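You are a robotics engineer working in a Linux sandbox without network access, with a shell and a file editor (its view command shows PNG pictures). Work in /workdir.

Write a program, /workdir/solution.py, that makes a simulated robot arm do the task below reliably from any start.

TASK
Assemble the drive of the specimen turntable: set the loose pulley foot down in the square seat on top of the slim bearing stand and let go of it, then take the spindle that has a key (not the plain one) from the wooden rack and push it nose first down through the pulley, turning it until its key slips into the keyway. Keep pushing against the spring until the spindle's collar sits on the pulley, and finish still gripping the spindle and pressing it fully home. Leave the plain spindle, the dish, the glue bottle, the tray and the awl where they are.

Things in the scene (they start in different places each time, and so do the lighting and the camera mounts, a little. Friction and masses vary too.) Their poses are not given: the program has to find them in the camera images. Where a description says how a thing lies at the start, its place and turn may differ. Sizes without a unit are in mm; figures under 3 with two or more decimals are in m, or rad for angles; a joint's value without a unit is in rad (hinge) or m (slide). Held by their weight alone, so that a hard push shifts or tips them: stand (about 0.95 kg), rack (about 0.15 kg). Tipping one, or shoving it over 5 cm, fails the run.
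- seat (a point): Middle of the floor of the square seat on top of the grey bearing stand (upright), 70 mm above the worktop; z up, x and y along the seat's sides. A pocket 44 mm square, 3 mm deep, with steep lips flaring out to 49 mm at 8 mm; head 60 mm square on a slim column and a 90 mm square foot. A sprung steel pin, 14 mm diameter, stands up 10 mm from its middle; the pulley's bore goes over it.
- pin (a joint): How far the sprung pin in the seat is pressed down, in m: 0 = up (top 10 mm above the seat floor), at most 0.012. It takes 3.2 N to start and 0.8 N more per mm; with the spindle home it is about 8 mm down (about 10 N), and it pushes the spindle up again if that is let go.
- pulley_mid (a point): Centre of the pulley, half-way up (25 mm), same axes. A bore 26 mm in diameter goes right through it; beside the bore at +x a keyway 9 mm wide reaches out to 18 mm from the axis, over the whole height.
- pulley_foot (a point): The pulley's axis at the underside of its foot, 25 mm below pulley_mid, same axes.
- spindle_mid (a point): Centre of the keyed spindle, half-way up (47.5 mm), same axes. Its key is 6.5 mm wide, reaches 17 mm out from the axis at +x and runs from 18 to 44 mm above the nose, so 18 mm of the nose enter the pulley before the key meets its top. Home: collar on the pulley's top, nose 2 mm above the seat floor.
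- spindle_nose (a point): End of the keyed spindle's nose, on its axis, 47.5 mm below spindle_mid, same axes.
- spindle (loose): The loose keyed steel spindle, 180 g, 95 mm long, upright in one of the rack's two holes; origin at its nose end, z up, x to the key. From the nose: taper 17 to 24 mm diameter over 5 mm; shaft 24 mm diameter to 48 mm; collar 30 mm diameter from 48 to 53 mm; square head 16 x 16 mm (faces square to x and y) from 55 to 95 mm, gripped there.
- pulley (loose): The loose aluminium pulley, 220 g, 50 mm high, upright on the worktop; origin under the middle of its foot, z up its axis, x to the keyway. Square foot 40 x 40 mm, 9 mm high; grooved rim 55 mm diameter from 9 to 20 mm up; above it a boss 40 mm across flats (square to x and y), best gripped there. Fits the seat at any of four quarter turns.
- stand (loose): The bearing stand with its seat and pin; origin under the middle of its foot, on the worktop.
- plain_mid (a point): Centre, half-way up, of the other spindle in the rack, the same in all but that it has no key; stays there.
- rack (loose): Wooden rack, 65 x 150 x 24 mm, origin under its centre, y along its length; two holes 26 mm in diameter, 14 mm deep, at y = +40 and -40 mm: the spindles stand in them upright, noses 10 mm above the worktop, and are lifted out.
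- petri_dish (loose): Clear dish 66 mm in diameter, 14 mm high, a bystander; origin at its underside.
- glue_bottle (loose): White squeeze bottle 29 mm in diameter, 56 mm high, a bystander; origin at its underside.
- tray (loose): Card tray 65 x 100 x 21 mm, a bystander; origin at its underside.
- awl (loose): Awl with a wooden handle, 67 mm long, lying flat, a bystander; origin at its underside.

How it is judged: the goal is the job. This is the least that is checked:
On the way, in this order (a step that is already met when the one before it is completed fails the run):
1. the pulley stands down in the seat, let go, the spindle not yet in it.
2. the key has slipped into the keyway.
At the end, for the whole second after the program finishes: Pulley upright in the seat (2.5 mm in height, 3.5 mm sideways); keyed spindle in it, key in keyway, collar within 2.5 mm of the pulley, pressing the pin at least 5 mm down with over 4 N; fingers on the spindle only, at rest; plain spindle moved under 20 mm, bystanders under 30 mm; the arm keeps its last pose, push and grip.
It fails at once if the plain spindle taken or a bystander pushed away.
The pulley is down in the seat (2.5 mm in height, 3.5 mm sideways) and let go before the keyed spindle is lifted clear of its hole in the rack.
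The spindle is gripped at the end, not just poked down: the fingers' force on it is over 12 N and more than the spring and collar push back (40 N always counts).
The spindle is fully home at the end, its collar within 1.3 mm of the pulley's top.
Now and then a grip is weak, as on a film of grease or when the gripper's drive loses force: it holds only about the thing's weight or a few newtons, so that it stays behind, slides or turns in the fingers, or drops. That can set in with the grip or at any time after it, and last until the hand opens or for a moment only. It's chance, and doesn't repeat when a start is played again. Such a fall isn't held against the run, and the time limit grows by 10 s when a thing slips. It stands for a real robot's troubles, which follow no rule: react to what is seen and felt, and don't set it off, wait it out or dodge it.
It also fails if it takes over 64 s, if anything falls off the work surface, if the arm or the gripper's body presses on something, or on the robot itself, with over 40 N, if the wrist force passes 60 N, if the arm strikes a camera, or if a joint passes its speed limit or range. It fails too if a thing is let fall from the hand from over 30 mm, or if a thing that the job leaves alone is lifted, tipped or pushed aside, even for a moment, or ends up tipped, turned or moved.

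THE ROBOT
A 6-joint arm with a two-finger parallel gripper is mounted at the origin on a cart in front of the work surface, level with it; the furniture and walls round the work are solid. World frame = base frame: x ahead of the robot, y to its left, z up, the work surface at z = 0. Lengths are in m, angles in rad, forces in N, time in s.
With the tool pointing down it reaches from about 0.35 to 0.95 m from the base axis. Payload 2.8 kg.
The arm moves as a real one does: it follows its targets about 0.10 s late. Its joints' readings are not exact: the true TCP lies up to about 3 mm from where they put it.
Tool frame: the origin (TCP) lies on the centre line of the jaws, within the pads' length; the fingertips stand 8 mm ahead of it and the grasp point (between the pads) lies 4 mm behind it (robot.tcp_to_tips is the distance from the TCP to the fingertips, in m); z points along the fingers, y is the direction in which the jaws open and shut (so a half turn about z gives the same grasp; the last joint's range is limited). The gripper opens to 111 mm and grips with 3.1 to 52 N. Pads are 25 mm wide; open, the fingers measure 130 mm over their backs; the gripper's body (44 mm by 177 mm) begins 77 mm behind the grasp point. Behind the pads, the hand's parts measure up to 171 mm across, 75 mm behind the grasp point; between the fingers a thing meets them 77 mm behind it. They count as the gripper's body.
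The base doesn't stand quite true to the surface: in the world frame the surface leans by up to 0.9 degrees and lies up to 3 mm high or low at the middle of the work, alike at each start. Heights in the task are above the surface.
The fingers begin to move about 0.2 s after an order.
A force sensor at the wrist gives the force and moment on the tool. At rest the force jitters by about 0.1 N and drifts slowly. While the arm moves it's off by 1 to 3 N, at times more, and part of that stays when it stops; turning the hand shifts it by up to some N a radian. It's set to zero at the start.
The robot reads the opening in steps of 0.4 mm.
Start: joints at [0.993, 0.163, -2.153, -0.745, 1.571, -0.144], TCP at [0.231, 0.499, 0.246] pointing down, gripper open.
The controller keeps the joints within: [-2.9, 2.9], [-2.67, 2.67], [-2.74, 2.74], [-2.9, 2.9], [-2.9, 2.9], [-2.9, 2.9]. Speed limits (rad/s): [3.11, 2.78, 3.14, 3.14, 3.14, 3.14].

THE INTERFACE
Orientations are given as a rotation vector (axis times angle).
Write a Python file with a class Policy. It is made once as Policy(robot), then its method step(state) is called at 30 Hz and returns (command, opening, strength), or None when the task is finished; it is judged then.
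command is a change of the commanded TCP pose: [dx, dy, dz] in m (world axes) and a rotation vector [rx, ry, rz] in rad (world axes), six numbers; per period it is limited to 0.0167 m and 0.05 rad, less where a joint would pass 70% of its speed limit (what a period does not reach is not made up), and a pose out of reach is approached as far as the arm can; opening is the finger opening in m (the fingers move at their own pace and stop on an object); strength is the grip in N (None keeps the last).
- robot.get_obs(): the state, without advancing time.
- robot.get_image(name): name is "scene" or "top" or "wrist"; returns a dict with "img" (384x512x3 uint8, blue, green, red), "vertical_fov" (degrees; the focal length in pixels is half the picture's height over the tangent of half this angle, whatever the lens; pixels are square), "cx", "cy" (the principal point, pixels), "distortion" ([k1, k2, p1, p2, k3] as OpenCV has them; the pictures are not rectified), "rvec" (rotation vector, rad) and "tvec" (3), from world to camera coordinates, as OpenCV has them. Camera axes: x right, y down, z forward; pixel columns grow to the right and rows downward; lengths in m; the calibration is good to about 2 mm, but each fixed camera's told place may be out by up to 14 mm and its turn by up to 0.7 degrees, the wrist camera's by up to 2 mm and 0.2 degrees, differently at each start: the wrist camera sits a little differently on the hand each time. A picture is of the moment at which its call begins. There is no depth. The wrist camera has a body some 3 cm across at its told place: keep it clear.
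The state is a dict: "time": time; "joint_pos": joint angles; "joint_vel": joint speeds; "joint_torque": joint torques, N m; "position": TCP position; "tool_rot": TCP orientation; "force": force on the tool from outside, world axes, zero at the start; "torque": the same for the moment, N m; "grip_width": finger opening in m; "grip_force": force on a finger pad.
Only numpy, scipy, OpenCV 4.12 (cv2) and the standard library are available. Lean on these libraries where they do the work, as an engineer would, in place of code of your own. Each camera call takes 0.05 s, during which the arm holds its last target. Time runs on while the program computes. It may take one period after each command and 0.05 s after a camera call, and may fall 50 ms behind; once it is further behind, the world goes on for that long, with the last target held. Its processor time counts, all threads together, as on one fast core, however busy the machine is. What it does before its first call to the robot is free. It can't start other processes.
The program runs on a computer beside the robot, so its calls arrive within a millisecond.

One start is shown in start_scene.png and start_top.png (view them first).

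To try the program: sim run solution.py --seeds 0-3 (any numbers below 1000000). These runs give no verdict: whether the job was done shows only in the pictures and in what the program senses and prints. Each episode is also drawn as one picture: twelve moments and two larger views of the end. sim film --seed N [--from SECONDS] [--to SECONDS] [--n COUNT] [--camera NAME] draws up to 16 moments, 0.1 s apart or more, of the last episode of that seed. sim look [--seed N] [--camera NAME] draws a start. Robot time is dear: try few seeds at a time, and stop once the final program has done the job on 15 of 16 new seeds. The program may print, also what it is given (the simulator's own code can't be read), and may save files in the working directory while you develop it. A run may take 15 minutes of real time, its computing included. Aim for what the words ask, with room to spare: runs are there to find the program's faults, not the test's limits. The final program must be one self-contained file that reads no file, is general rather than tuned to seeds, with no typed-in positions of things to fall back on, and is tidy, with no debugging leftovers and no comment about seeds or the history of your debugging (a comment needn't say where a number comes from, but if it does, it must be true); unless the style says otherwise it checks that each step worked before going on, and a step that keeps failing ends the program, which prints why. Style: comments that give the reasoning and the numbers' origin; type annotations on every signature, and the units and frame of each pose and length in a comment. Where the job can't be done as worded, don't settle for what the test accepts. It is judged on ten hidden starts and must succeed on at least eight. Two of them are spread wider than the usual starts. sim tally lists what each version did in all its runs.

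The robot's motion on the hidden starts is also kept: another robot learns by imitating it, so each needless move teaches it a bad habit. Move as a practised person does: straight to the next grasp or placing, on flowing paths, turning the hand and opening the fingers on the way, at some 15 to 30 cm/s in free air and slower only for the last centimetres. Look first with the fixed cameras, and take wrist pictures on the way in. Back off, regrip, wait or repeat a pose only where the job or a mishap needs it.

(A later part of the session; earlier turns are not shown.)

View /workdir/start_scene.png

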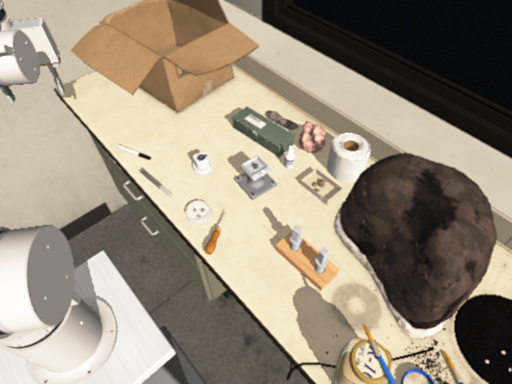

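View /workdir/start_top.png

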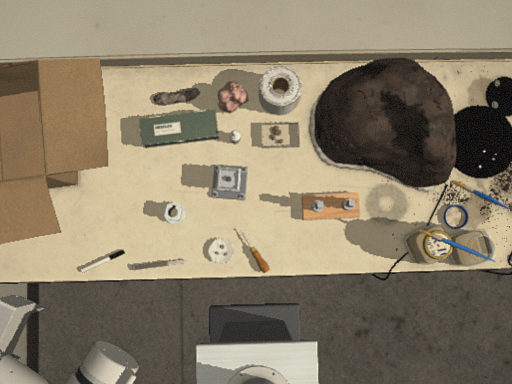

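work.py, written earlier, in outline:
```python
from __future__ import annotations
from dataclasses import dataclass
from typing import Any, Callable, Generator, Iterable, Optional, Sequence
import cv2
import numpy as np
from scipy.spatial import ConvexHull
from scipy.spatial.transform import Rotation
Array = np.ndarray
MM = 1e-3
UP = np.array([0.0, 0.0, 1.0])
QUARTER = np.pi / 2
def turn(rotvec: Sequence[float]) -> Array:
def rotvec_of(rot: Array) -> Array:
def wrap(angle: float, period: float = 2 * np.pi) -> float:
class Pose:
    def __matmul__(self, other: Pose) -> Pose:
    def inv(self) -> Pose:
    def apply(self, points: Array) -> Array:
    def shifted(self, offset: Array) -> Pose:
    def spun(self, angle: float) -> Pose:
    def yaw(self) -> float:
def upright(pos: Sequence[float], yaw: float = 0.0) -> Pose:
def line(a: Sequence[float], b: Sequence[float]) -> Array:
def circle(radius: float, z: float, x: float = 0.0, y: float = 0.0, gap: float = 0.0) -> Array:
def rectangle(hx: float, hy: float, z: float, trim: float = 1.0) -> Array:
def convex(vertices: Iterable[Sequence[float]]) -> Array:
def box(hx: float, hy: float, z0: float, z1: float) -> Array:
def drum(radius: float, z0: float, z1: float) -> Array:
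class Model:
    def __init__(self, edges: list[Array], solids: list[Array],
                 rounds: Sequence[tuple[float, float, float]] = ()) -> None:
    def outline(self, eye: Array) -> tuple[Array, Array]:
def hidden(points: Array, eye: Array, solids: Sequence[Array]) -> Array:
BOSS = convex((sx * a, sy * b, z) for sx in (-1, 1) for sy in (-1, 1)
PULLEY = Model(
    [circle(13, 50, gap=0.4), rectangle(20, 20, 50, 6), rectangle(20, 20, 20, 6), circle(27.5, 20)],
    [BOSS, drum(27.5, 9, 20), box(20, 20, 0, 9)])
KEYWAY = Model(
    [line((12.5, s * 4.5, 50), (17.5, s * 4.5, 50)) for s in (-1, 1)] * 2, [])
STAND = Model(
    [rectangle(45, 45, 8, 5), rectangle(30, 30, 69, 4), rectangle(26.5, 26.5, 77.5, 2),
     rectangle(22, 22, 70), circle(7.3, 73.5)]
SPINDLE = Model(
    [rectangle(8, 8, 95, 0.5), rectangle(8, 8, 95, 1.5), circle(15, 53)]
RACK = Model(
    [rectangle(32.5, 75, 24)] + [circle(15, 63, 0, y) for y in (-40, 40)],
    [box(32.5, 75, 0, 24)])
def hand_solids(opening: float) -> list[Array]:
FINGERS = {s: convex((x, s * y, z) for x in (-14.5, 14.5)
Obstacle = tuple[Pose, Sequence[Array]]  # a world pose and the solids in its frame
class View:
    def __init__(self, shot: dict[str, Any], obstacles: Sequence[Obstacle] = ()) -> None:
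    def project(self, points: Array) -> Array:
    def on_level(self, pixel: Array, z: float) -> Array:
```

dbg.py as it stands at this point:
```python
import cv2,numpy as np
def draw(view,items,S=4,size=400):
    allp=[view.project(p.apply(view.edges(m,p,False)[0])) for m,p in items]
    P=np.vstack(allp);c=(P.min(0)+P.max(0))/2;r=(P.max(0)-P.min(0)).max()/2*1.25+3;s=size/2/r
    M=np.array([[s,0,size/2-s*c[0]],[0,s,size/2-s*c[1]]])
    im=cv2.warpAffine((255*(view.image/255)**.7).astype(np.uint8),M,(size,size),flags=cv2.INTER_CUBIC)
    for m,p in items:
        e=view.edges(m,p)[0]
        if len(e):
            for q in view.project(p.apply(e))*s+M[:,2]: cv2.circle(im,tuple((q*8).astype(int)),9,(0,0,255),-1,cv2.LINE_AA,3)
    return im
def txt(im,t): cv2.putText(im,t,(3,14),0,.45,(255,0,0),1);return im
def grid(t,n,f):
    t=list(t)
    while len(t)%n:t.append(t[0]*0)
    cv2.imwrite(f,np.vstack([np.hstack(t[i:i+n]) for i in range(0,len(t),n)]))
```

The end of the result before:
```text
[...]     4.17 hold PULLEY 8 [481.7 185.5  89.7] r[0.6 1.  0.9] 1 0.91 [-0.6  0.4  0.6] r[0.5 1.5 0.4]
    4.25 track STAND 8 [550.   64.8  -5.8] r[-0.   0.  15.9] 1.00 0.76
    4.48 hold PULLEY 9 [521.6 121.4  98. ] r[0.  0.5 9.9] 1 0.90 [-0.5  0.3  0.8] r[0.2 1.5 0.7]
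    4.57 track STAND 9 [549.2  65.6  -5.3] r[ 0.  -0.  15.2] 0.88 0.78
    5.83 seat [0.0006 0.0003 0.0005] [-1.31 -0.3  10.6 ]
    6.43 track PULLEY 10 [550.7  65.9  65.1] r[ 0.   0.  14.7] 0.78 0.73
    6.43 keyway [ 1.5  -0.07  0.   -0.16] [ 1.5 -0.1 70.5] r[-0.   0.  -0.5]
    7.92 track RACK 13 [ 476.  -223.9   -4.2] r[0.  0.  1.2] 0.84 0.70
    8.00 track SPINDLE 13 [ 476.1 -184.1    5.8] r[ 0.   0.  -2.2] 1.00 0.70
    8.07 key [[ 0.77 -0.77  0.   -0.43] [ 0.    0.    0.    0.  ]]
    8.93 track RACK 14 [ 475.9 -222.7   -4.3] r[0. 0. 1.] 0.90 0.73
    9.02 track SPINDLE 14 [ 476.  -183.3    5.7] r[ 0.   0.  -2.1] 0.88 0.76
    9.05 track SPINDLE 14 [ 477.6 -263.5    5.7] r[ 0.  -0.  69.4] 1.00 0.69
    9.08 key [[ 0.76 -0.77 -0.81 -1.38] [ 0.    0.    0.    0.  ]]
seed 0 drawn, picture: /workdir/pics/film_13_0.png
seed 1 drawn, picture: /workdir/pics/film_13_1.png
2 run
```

```bash
cd /workdir; cat > show.py <<'E'
import sys,pickle;from work import *;import work as W;from dbg import *
L=pickle.load(open(f'data/run_{sys.argv[1]}.pkl','rb'));out=[]
for i in range(int(sys.argv[2]),min(int(sys.argv[3]),len(L['pics']))):
    n,st,im=L['pics'][i];v=View(im,[(Pose(turn(st['tool_rot']),st['position']),hand_solids(st['grip_width']))] if n=='wrist' else [])
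    x=(255*(im['img']/255)**.75).astype(np.uint8)
    for tag,m,j,R,p,s in L['fits']:
        if j==i and len(sys.argv)<5:
            P=Pose(R,p);e=v.edges(getattr(W,m),P)[0]
            for q in v.project(P.apply(e)).round().astype(int): x[q[1],q[0]]=(0,0,255)
    out.append(txt(x,f"{i} t={st['time']:.2f}"))
grid(out,3,'a.png')
E
cat > plot.py <<'E'
import sys,pickle,numpy as np
L=pickle.load(open(f'data/run_{sys.argv[1]}.pkl','rb'));np.set_printoptions(suppress=True,linewidth=200)
for st,c,y,o,cpu in L['steps'][::int(sys.argv[4]) if len(sys.argv)>4 else 1]:
    if float(sys.argv[2])<st['time']<float(sys.argv[3]): print(f"{st['time']:.2f}",(c*1e3).round(1),((st['position']-c)*1e3).round(1),st['force'].round(1),st['torque'].round(2),f"w{st['grip_width']*1e3:.1f} g{st['grip_force']:.1f} {cpu*1e3:.0f}")
E
python3 show.py dfed 6 15; python3 plot.py dfed 2.2 6.8
```

View /workdir/a.png

```text
2.21 [466.3 284.4  76.4] [-3.9  3.2 11.1] [-0.2 -0.3  0.7] [-0.01 -0.04 -0.  ] w68.0 g0.0 0
2.24 [466.3 284.4  73.6] [-2.   2.2 12.1] [ 0.7 -0.6  0.7] [-0.02 -0.03 -0.  ] w68.0 g0.0 0
2.27 [466.2 284.4  70.5] [-0.8  1.2 12.7] [ 0.9 -0.1  0.7] [-0.02 -0.03 -0.  ] w68.0 g0.0 0
2.31 [466.2 284.4  67.3] [-0.2  0.6 13. ] [ 0.6 -0.   0.7] [-0.02 -0.03 -0.01] w68.0 g0.0 0
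2.34 [466.2 284.4  63.9] [-0.1  0.2 13.1] [ 0.8 -0.1  0.1] [-0.02 -0.02 -0.01] w68.0 g0.0 72
2.42 [466.2 284.4  60.4] [-0.8 -0.2  8. ] [ 0.3 -0.1 -0.8] [-0.01 -0.02  0.01] w68.0 g0.0 2
2.46 [466.2 284.4  56.8] [-1.3 -0.4  8.8] [ 0.1 -0.3 -0.9] [-0.01  0.01 -0.  ] w68.0 g0.0 0
2.49 [466.2 284.4  53.3] [-1.1 -0.3 10.4] [-0.1 -0.5 -0.5] [-0.02  0.01 -0.01] w68.0 g0.0 0
2.52 [466.2 284.4  49.8] [-0.4 -0.  12.2] [-0.1 -0.4  0.3] [-0.02 -0.01 -0.  ] w68.0 g0.0 0
2.56 [466.1 284.4  46.4] [ 0.3  0.2 13.5] [ 0.4 -0.2  0.9] [-0.   -0.01  0.  ] w68.0 g0.0 0
2.59 [466.1 284.5  43.2] [ 0.8  0.4 14.1] [ 0.2 -0.2  0.5] [-0.   -0.02  0.01] w68.0 g0.0 1
2.62 [466.1 284.5  40.2] [ 0.9  0.4 13.8] [ 0.6 -0.5  0.3] [-0.   -0.01 -0.  ] w68.0 g0.0 0
2.66 [466.  284.5  37.4] [ 0.8  0.3 13. ] [ 0.5 -0.1  0.2] [-0.   -0.02  0.  ] w68.0 g0.0 0
2.69 [466.  284.5  34.9] [ 0.6  0.2 11.7] [ 0.2 -0.2 -0.1] [-0.01 -0.01  0.01] w68.0 g0.0 0
2.73 [466.  284.5  32.8] [ 0.3  0.  10.1] [ 0.5  0.1 -0.8] [-0.01 -0.   -0.  ] w68.0 g0.0 0
2.76 [465.9 284.6  31. ] [ 0.1 -0.1  8.4] [ 0.7  0.3 -0.6] [-0.01 -0.01 -0.01] w68.0 g0.0 24
2.79 [465.9 284.6  29.7] [-0.1 -0.2  6.6] [ 0.5  0.  -0.6] [-0.01 -0.02  0.  ] w68.0 g0.0 0
2.83 [465.9 284.6  28.9] [-0.3 -0.3  4.6] [ 0.2 -0.1 -0.3] [-0.01 -0.01 -0.  ] w68.0 g0.0 0
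2.86 [465.9 284.6  28.6] [-0.5 -0.4  2.6] [ 0.3 -0.4 -0.2] [-0.   -0.02  0.  ] w68.0 g0.0 0
2.89 [465.9 284.6  28.6] [-0.6 -0.4  0.9] [ 0.3 -0.7 -0.2] [-0.01 -0.01 -0.  ] w68.0 g0.0 0
2.92 [465.9 284.6  28.6] [-0.6 -0.4 -0.4] [ 0.8 -0.3 -0.5] [-0.01 -0.01  0.  ] w68.0 g0.0 0
2.96 [465.9 284.6  28.6] [-0.6 -0.4 -1. ] [ 0.4 -0.1 -0.3] [-0.   -0.01 -0.01] w68.0 g0.0 0
2.99 [465.9 284.6  28.6] [-0.5 -0.4 -1.1] [ 0.3 -0.3 -0.4] [-0.01 -0.01 -0.01] w66.5 g0.0 0
3.02 [465.9 284.6  28.6] [-0.3 -0.3 -0.9] [ 0.4 -0.3  0.2] [-0.02 -0.01 -0.  ] w63.9 g0.0 0
3.06 [465.9 284.6  28.6] [-0.2 -0.3 -0.8] [ 0.5 -0.2  0.1] [-0.01 -0.02 -0.  ] w60.5 g0.0 0
3.09 [465.9 284.6  28.6] [-0.1 -0.2 -0.8] [0.5 0.  0.1] [-0.   -0.02 -0.  ] w56.7 g0.0 0
3.12 [465.9 284.6  28.6] [-0.1 -0.2 -0.8] [ 0.6 -0.1 -0.1] [-0.   -0.01 -0.01] w52.5 g0.0 0
3.16 [465.9 284.6  28.6] [-0.1 -0.2 -0.8] [ 0.4 -0.2 -0.2] [-0.01 -0.01 -0.01] w48.8 g0.0 1
3.19 [465.9 284.6  28.6] [-0.1 -0.2 -0.8] [ 0.6 -0.3 -0.2] [-0.01 -0.01 -0.01] w44.6 g0.0 0
3.23 [465.9 284.6  28.6] [-0.2 -0.2 -0.8] [ 0.5 -0.2  0.1] [-0.01 -0.01 -0.01] w40.4 g0.0 0
3.26 [465.9 284.6  29.1] [-0.1 -0.3 -1.3] [0.4 0.3 0.1] [ 0.04 -0.02 -0.01] w39.7 g48.0 60
3.34 [465.9 284.6  30.5] [-0.1 -0.3 -2.6] [ 0.6 -0.   0.1] [ 0.08 -0.02 -0.01] w39.7 g48.0 0
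3.38 [465.9 284.6  32.6] [-0.1 -0.3 -4.8] [ 0.6 -0.  -0.1] [ 0.09 -0.03 -0.01] w39.7 g48.0 0
3.41 [465.9 284.6  35.5] [-0.1 -0.3 -7.5] [-0.4 -0.6 -3.6] [-0.03  0.07 -0.01] w39.7 g48.0 0
3.44 [465.9 284.6  39.1] [  0.4  -0.1 -10.1] [-0.1 -0.4 -3.7] [-0.03  0.07 -0.01] w39.7 g48.0 1
3.48 [465.9 284.6  43.2] [  1.    0.2 -12.4] [ 0.9  0.1 -2.5] [ 0.02 -0.07  0.01] w39.7 g48.0 0
3.51 [465.9 284.6  47.8] [  1.3   0.3 -15. ] [ 0.7  0.1 -3.6] [ 0. -0. -0.] w39.7 g48.0 1
3.54 [465.9 284.6  52.8] [  1.4   0.3 -17.2] [ 0.2 -0.4 -4.5] [-0.02  0.06 -0.01] w39.7 g48.0 0
3.58 [465.9 284.6  58.1] [  1.8   0.5 -18.7] [ 0.2 -0.6 -3.9] [-0.03  0.05 -0.  ] w39.7 g48.0 0
3.61 [465.9 284.6  63.7] [  2.6   0.9 -19.4] [ 0.2 -0.  -4.2] [-0.02  0.01 -0.  ] w39.7 g48.0 0
3.64 [466.  284.5  69.4] [  3.5   1.4 -19.5] [-0.  -0.4 -3.8] [-0.01  0.   -0.  ] w39.7 g48.0 0
3.67 [466.4 283.4  75.2] [  3.8   2.7 -19.4] [-0.  -0.3 -3. ] [-0.    0.01 -0.01] w39.7 g48.0 0
3.71 [467.1 281.4  81. ] [  3.7   5.  -19.1] [ 0.4 -0.7 -2.8] [-0.01  0.   -0.  ] w39.7 g48.0 0
3.74 [468.3 278.5  86.8] [  3.1   8.2 -18.5] [ 0.8 -0.3 -2.5] [ 0.03 -0.06 -0.  ] w39.7 g48.0 0
3.77 [469.7 274.7  92.3] [  1.7  12.  -17.9] [ 0.3  0.3 -2.3] [ 0.08  0.03 -0.01] w39.7 g48.0 0
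3.81 [471.5 270.1  97.7] [  0.1  15.9 -17.1] [ 0.1  0.6 -3. ] [ 0.08  0.06 -0.  ] w39.7 g48.0 0
3.84 [473.5 264.8 102.7] [ -1.4  19.6 -16. ] [ 0.1  0.9 -2.4] [0.09 0.08 0.01] w39.7 g48.0 50
3.92 [475.8 258.9 107.3] [-0.1 18.9 -5.9] [ 0.3 -0.4 -1.5] [-0.05 -0.01 -0.01] w39.7 g48.0 1
3.96 [478.3 252.3 111.4] [-1.  23.1 -5.8] [ 0.5  1.  -1.2] [ 0.09 -0.02 -0.  ] w39.7 g48.0 0
3.99 [481.  245.3 114.9] [-2.8 26.7 -6.5] [ 0.1  1.7 -1.7] [0.13 0.04 0.01] w39.7 g48.0 0
4.03 [483.9 237.8 117.8] [-4.8 29.5 -7.2] [-0.5  1.5 -2.8] [ 0.11  0.07 -0.  ] w39.7 g48.0 0
4.06 [486.9 229.9 120. ] [-6.4 31.6 -6.8] [-0.2  0.4 -2.5] [0.08 0.1  0.  ] w39.7 g48.0 1
4.09 [490.1 221.7 121.3] [-7.3 33.3 -5.1] [-0.1  0.1 -2.8] [ 0.06  0.09 -0.  ] w39.7 g48.0 0
4.12 [493.3 213.2 121.8] [-7.7 34.7 -2.1] [-0.1 -0.6 -2.8] [0.04 0.07 0.  ] w39.7 g48.0 2
4.16 [496.7 204.5 121.8] [-7.7 35.8  1.3] [ 0.2 -1.4 -2.5] [0.04 0.05 0.  ] w39.7 g48.0 2
4.19 [500.1 195.7 121.8] [-7.4 36.6  4.3] [ 0.7 -0.7 -1.6] [ 0.02  0.04 -0.01] w39.7 g48.0 1
4.22 [503.5 186.9 121.8] [-7.1 37.2  6.4] [ 0.5 -0.8 -1.2] [ 0.02  0.01 -0.  ] w39.7 g48.0 47
4.31 [506.9 178.  121.8] [-2.8 26.4  7.8] [ 1.6 -2.2 -2.3] [-0.23 -0.11 -0.02] w39.7 g48.0 39
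4.34 [510.3 169.4 121.9] [-4.6 29.7  7.3] [-0.  -0.2 -2.9] [0.03 0.04 0.  ] w39.7 g48.0 0
4.38 [513.8 160.9 122. ] [-6.3 32.6  6.9] [-0.8  1.5 -2.7] [0.11 0.09 0.  ] w39.7 g48.0 0
4.41 [517.2 152.6 122.1] [-7.4 34.1  6.7] [-0.3  1.6 -2.2] [0.11 0.04 0.01] w39.7 g48.0 0
4.44 [520.5 144.6 122.2] [-8.1 34.4  6.4] [ 0.3  0.2 -2.5] [0.06 0.02 0.  ] w39.7 g48.0 0
4.47 [523.7 137.1 122.4] [-8.7 33.6  6.1] [ 0.8  0.7 -3.1] [ 0.02  0.01 -0.  ] w39.7 g48.0 0
4.51 [526.8 129.9 122.5] [-9.3 32.2  5.6] [ 0.9 -0.3 -2.8] [-0.01 -0.01 -0.02] w39.7 g48.0 0
4.54 [529.7 123.2 122.7] [-10.1  30.3   5. ] [ 0.3 -0.  -3.4] [-0.05  0.07 -0.01] w39.7 g48.0 54
4.62 [532.4 117.  122.9] [-6.5 18.8  5.3] [ 1.5 -2.7 -2.3] [-0.22 -0.06 -0.01] w39.7 g48.0 43
4.66 [534.8 111.3 123.1] [-7.  20.2  5.2] [ 0.6 -0.8 -2.2] [-0.02  0.01 -0.01] w39.7 g48.0 2
4.69 [537.  106.3 123.3] [-7.3 21.   4.8] [-0.3 -0.4 -2.1] [ 0.05  0.05 -0.01] w39.7 g48.0 0
4.72 [538.8 102.  123.5] [-7.2 20.6  4.2] [ 0.3  0.1 -2.6] [ 0.04  0.04 -0.01] w39.7 g48.0 1
4.76 [540.3  98.4 123.7] [-6.5 19.   3.7] [ 0.2 -0.7 -2.5] [-0.    0.01 -0.02] w39.7 g48.0 0
4.79 [541.4  95.6 123.9] [-5.5 16.5  3.3] [ 0.3 -0.8 -2.8] [-0.02  0.   -0.  ] w39.7 g48.0 0
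4.83 [542.2  93.8 123.8] [-4.2 13.4  3.3] [ 0.7 -0.9 -3. ] [-0.06 -0.02 -0.01] w39.7 g48.0 1
4.86 [542.6  92.9 123.2] [-2.9  9.9  3.7] [ 0.9 -1.5 -2.7] [-0.09 -0.03 -0.  ] w39.7 g48.0 0
4.89 [542.6  92.8 122.1] [-1.5  6.2  4.5] [ 0.9 -1.4 -2.4] [-0.1  -0.02 -0.01] w39.7 g48.0 0
4.92 [542.6  92.8 120.8] [-0.3  3.3  5.6] [ 0.9 -1.3 -2.2] [-0.11 -0.03 -0.01] w39.7 g48.0 0
4.96 [542.6  92.8 119.2] [0.3 1.4 6.6] [ 1.  -1.3 -1.8] [-0.11 -0.06 -0.01] w39.7 g48.0 0
4.99 [542.6  92.8 117.6] [0.3 0.4 7.1] [ 1.2 -1.3 -1.7] [-0.08 -0.06 -0.01] w39.7 g48.0 0
5.03 [542.6  92.8 116. ] [-0.2  0.1  7. ] [ 0.5 -0.9 -2.3] [-0.05 -0.   -0.01] w39.7 g48.0 2
5.06 [542.6  92.8 114.5] [-0.7  0.1  6.5] [-0.3 -0.5 -3.5] [ 0.01  0.1  -0.01] w39.7 g48.0 2
5.09 [542.6  92.8 113.2] [-0.4  0.1  6.3] [ 0.1 -0.4 -2.8] [-0.01  0.03 -0.  ] w39.7 g48.0 1
5.12 [542.6  92.8 112.1] [0.1 0.1 5.9] [-0.1 -0.6 -2.5] [-0.02 -0.02 -0.  ] w39.7 g48.0 0
5.16 [542.6  92.8 111.4] [0.5 0.1 5. ] [-0.1 -0.9 -2.8] [-0.02 -0.01 -0.01] w39.7 g48.0 0
5.19 [542.6  92.8 111.1] [0.8 0.1 3.6] [ 0.3 -1.  -2.6] [-0.01 -0.01 -0.01] w39.7 g48.0 0
5.22 [542.6  92.8 111.1] [0.9 0.1 2.1] [ 0.7 -0.7 -2.7] [-0.02  0.   -0.  ] w39.7 g48.0 0
5.26 [542.6  92.8 111.1] [0.9 0.1 0.8] [ 0.5 -0.8 -2.8] [-0.01 -0.01  0.  ] w39.7 g48.0 0
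5.29 [542.6  92.8 110.3] [1.  0.1 0.7] [ 0.4 -0.7 -2.9] [-0.01 -0.   -0.01] w39.7 g48.0 0
5.33 [542.6  92.8 109.5] [1.  0.1 1.2] [ 0.4 -0.5 -3.2] [-0.02  0.02 -0.01] w39.7 g48.0 1
5.36 [542.6  92.8 108.7] [1.3 0.1 2.1] [ 0.2 -0.4 -2.6] [-0.01  0.02 -0.01] w39.7 g48.0 0
5.39 [542.6  92.8 108. ] [1.7 0.1 3.2] [ 0.2 -0.3 -2.6] [-0.02  0.   -0.01] w39.7 g48.0 0
5.42 [542.6  92.8 107.2] [2.3 0.1 4.3] [ 0.3 -0.5 -2.3] [-0.01 -0.   -0.01] w39.7 g48.0 0
5.46 [542.6  92.8 106.6] [2.7 0.1 5. ] [ 0.2 -0.8 -2.1] [-0.01 -0.01 -0.01] w39.7 g48.0 0
5.49 [542.6  92.8 106. ] [2.9 0.1 5.3] [ 0.9 -0.8 -1.6] [-0.03 -0.03 -0.01] w39.7 g48.0 0
5.53 [542.6  92.8 105.4] [2.6 0.1 5.1] [ 0.5 -0.8 -2. ] [-0.02 -0.02 -0.01] w39.7 g48.0 0
5.56 [542.6  92.8 104.7] [2.2 0.1 4.7] [ 0.5 -0.5 -2.1] [-0.01  0.   -0.01] w39.7 g48.0 0
5.59 [542.6  92.8 104. ] [1.7 0.1 4.3] [-0.1 -0.3 -2.5] [-0.02  0.01 -0.01] w39.7 g48.0 0
5.62 [542.6  92.8 103.3] [1.3 0.1 3.9] [ 0.1 -0.3 -2.5] [-0.01  0.02 -0.  ] w39.7 g48.0 0
5.66 [542.6  92.8 102.5] [1.  0.1 3.7] [ 0.5 -0.4 -2.5] [-0.01  0.01 -0.  ] w39.7 g48.0 0
5.69 [542.6  92.8 101.8] [0.9 0.1 3.6] [ 0.4 -0.6 -2.3] [-0.02  0.01 -0.01] w39.7 g48.0 0
5.72 [542.6  92.8 101.1] [0.8 0.1 3.4] [ 0.6 -0.8 -2.2] [-0.01 -0.01 -0.01] w39.7 g48.0 0
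5.76 [542.6  92.8 100.4] [0.7 0.1 3.4] [ 0.5 -0.7 -2.4] [-0.01 -0.   -0.  ] w39.7 g48.0 0
5.79 [542.6  92.8 100.1] [0.6 0.1 2.9] [ 0.5 -0.8 -2.2] [-0.01  0.   -0.01] w39.7 g48.0 0
5.83 [542.6  92.8  99.7] [0.5 0.1 2.5] [ 0.4 -0.6 -2.5] [-0.01  0.   -0.01] w39.7 g48.0 0
5.86 [542.6  92.8  99.4] [0.5 0.1 2.1] [ 0.5 -0.4 -2.5] [-0.01 -0.01 -0.  ] w39.7 g48.0 0
5.89 [542.6  92.8  99. ] [0.4 0.1 1.8] [ 0.3 -0.7 -2.4] [-0.02 -0.01  0.  ] w39.7 g48.0 0
5.92 [542.6  92.8  98.7] [0.3 0.1 1.6] [ 0.6 -0.5 -2.3] [-0.01 -0.   -0.  ] w39.7 g48.0 0
5.96 [542.6  92.8  98.3] [0.2 0.1 1.5] [ 0.4 -0.4 -2.7] [-0.02  0.01  0.  ] w39.7 g48.0 1
5.99 [542.6  92.8  97.9] [0.2 0.1 1.6] [ 0.5 -0.2 -2.6] [ 0.    0.   -0.01] w39.7 g48.0 1
6.03 [542.6  92.8  97.6] [0.3 0.1 1.7] [ 0.4 -0.4 -2.4] [-0.02  0.01 -0.  ] w39.7 g48.0 0
6.06 [542.6  92.8  97.3] [0.3 0.1 1.8] [ 0.5 -0.5 -2.4] [-0.01 -0.   -0.01] w39.7 g48.0 0
6.09 [542.6  92.8  96.9] [0.4 0.1 2. ] [ 0.6 -0.5 -2.5] [-0.01  0.   -0.01] w39.7 g48.0 0
6.12 [542.6  92.8  96.6] [0.4 0.1 2.1] [ 0.4 -0.4 -2.4] [-0.01  0.   -0.01] w39.7 g48.0 0
6.16 [542.6  92.8  96.2] [0.4 0.1 2.1] [ 0.4 -0.4 -2.4] [-0.  0. -0.] w39.7 g48.0 0
6.19 [542.6  92.8  95.9] [0.4 0.1 2.1] [ 0.4 -0.6 -2.6] [-0.02 -0.01 -0.01] w39.7 g48.0 0
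6.22 [542.6  92.8  95.5] [0.4 0.1 2.1] [ 0.3 -0.7 -2.6] [-0.01 -0.   -0.01] w39.7 g48.0 0
6.26 [542.6  92.8  95.1] [0.4 0.1 2.1] [ 0.3 -0.6 -2.5] [-0.02  0.01 -0.  ] w39.7 g48.0 0
6.29 [542.6  92.8  94.8] [0.4 0.1 2.1] [ 0.2 -0.8 -2.4] [-0.01 -0.01 -0.01] w39.7 g48.0 0
6.33 [542.6  92.8  94.8] [0.6 0.1 1.9] [-0.9 -0.8  6.4] [-0.12  0.41 -0.01] w39.7 g48.0 0
6.36 [542.6  92.8  94.8] [0.9 0.1 1.9] [-1.  -0.6  7.7] [-0.13  0.49 -0.02] w39.7 g48.0 0
6.39 [542.6  92.8  94.8] [1.2 0.1 1.9] [-1.9 -0.8 12.1] [-0.2   0.73 -0.03] w39.7 g48.0 0
6.42 [542.6  92.8  94.8] [1.3 0.1 1.9] [-2.3 -0.8 12.9] [-0.22  0.78 -0.03] w39.7 g48.0 0
6.46 [542.6  92.8  94.8] [1.4 0.1 1.9] [-2.1 -0.8 12.8] [-0.21  0.77 -0.02] w39.7 g48.0 0
6.49 [542.6  92.8  94.8] [1.4 0.1 1.9] [-2.  -0.7 12.3] [-0.21  0.76 -0.03] w39.7 g48.0 0
6.53 [542.6  92.8  94.8] [1.4 0.1 1.9] [-2.1 -0.7 12.3] [-0.21  0.76 -0.02] w39.7 g48.0 0
6.56 [542.6  92.8  94.8] [1.2 0.1 1.7] [-1.  -1.  -1.8] [-0.04  0.11 -0.01] w41.2 g0.0 0
6.59 [542.6  92.8  94.8] [1.2 0.1 1.7] [ 0.2 -0.4 -0.4] [-0.01  0.01 -0.  ] w43.8 g0.0 0
6.62 [542.6  92.8  95.4] [1.3 0.1 1.2] [ 0.6 -0.5  0.7] [-0.01 -0.04 -0.01] w47.2 g0.0 0
6.66 [542.6  92.8  97. ] [ 1.2  0.1 -0.5] [ 0.5 -0.3  0.2] [-0.01 -0.02 -0.01] w51.0 g0.0 1
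6.69 [542.6  92.8  99.6] [ 1.2  0.1 -3.1] [ 0.2 -0.4 -0.1] [-0.01  0.   -0.01] w55.2 g0.0 0
6.72 [542.6  92.8 102.9] [ 1.2  0.1 -6.4] [ 0.6 -0.5  0.2] [-0.02 -0.01 -0.01] w59.0 g0.0 0
6.76 [542.6  92.8 106.8] [  1.    0.1 -10.4] [ 0.9 -0.5  0.8] [-0.01 -0.06 -0.  ] w63.1 g0.0 0
6.79 [542.6  92.8 111.2] [ -0.1   0.1 -15.3] [ 0.6 -0.6 -0.5] [-0.02 -0.03 -0.01] w65.4 g0.0 0
```

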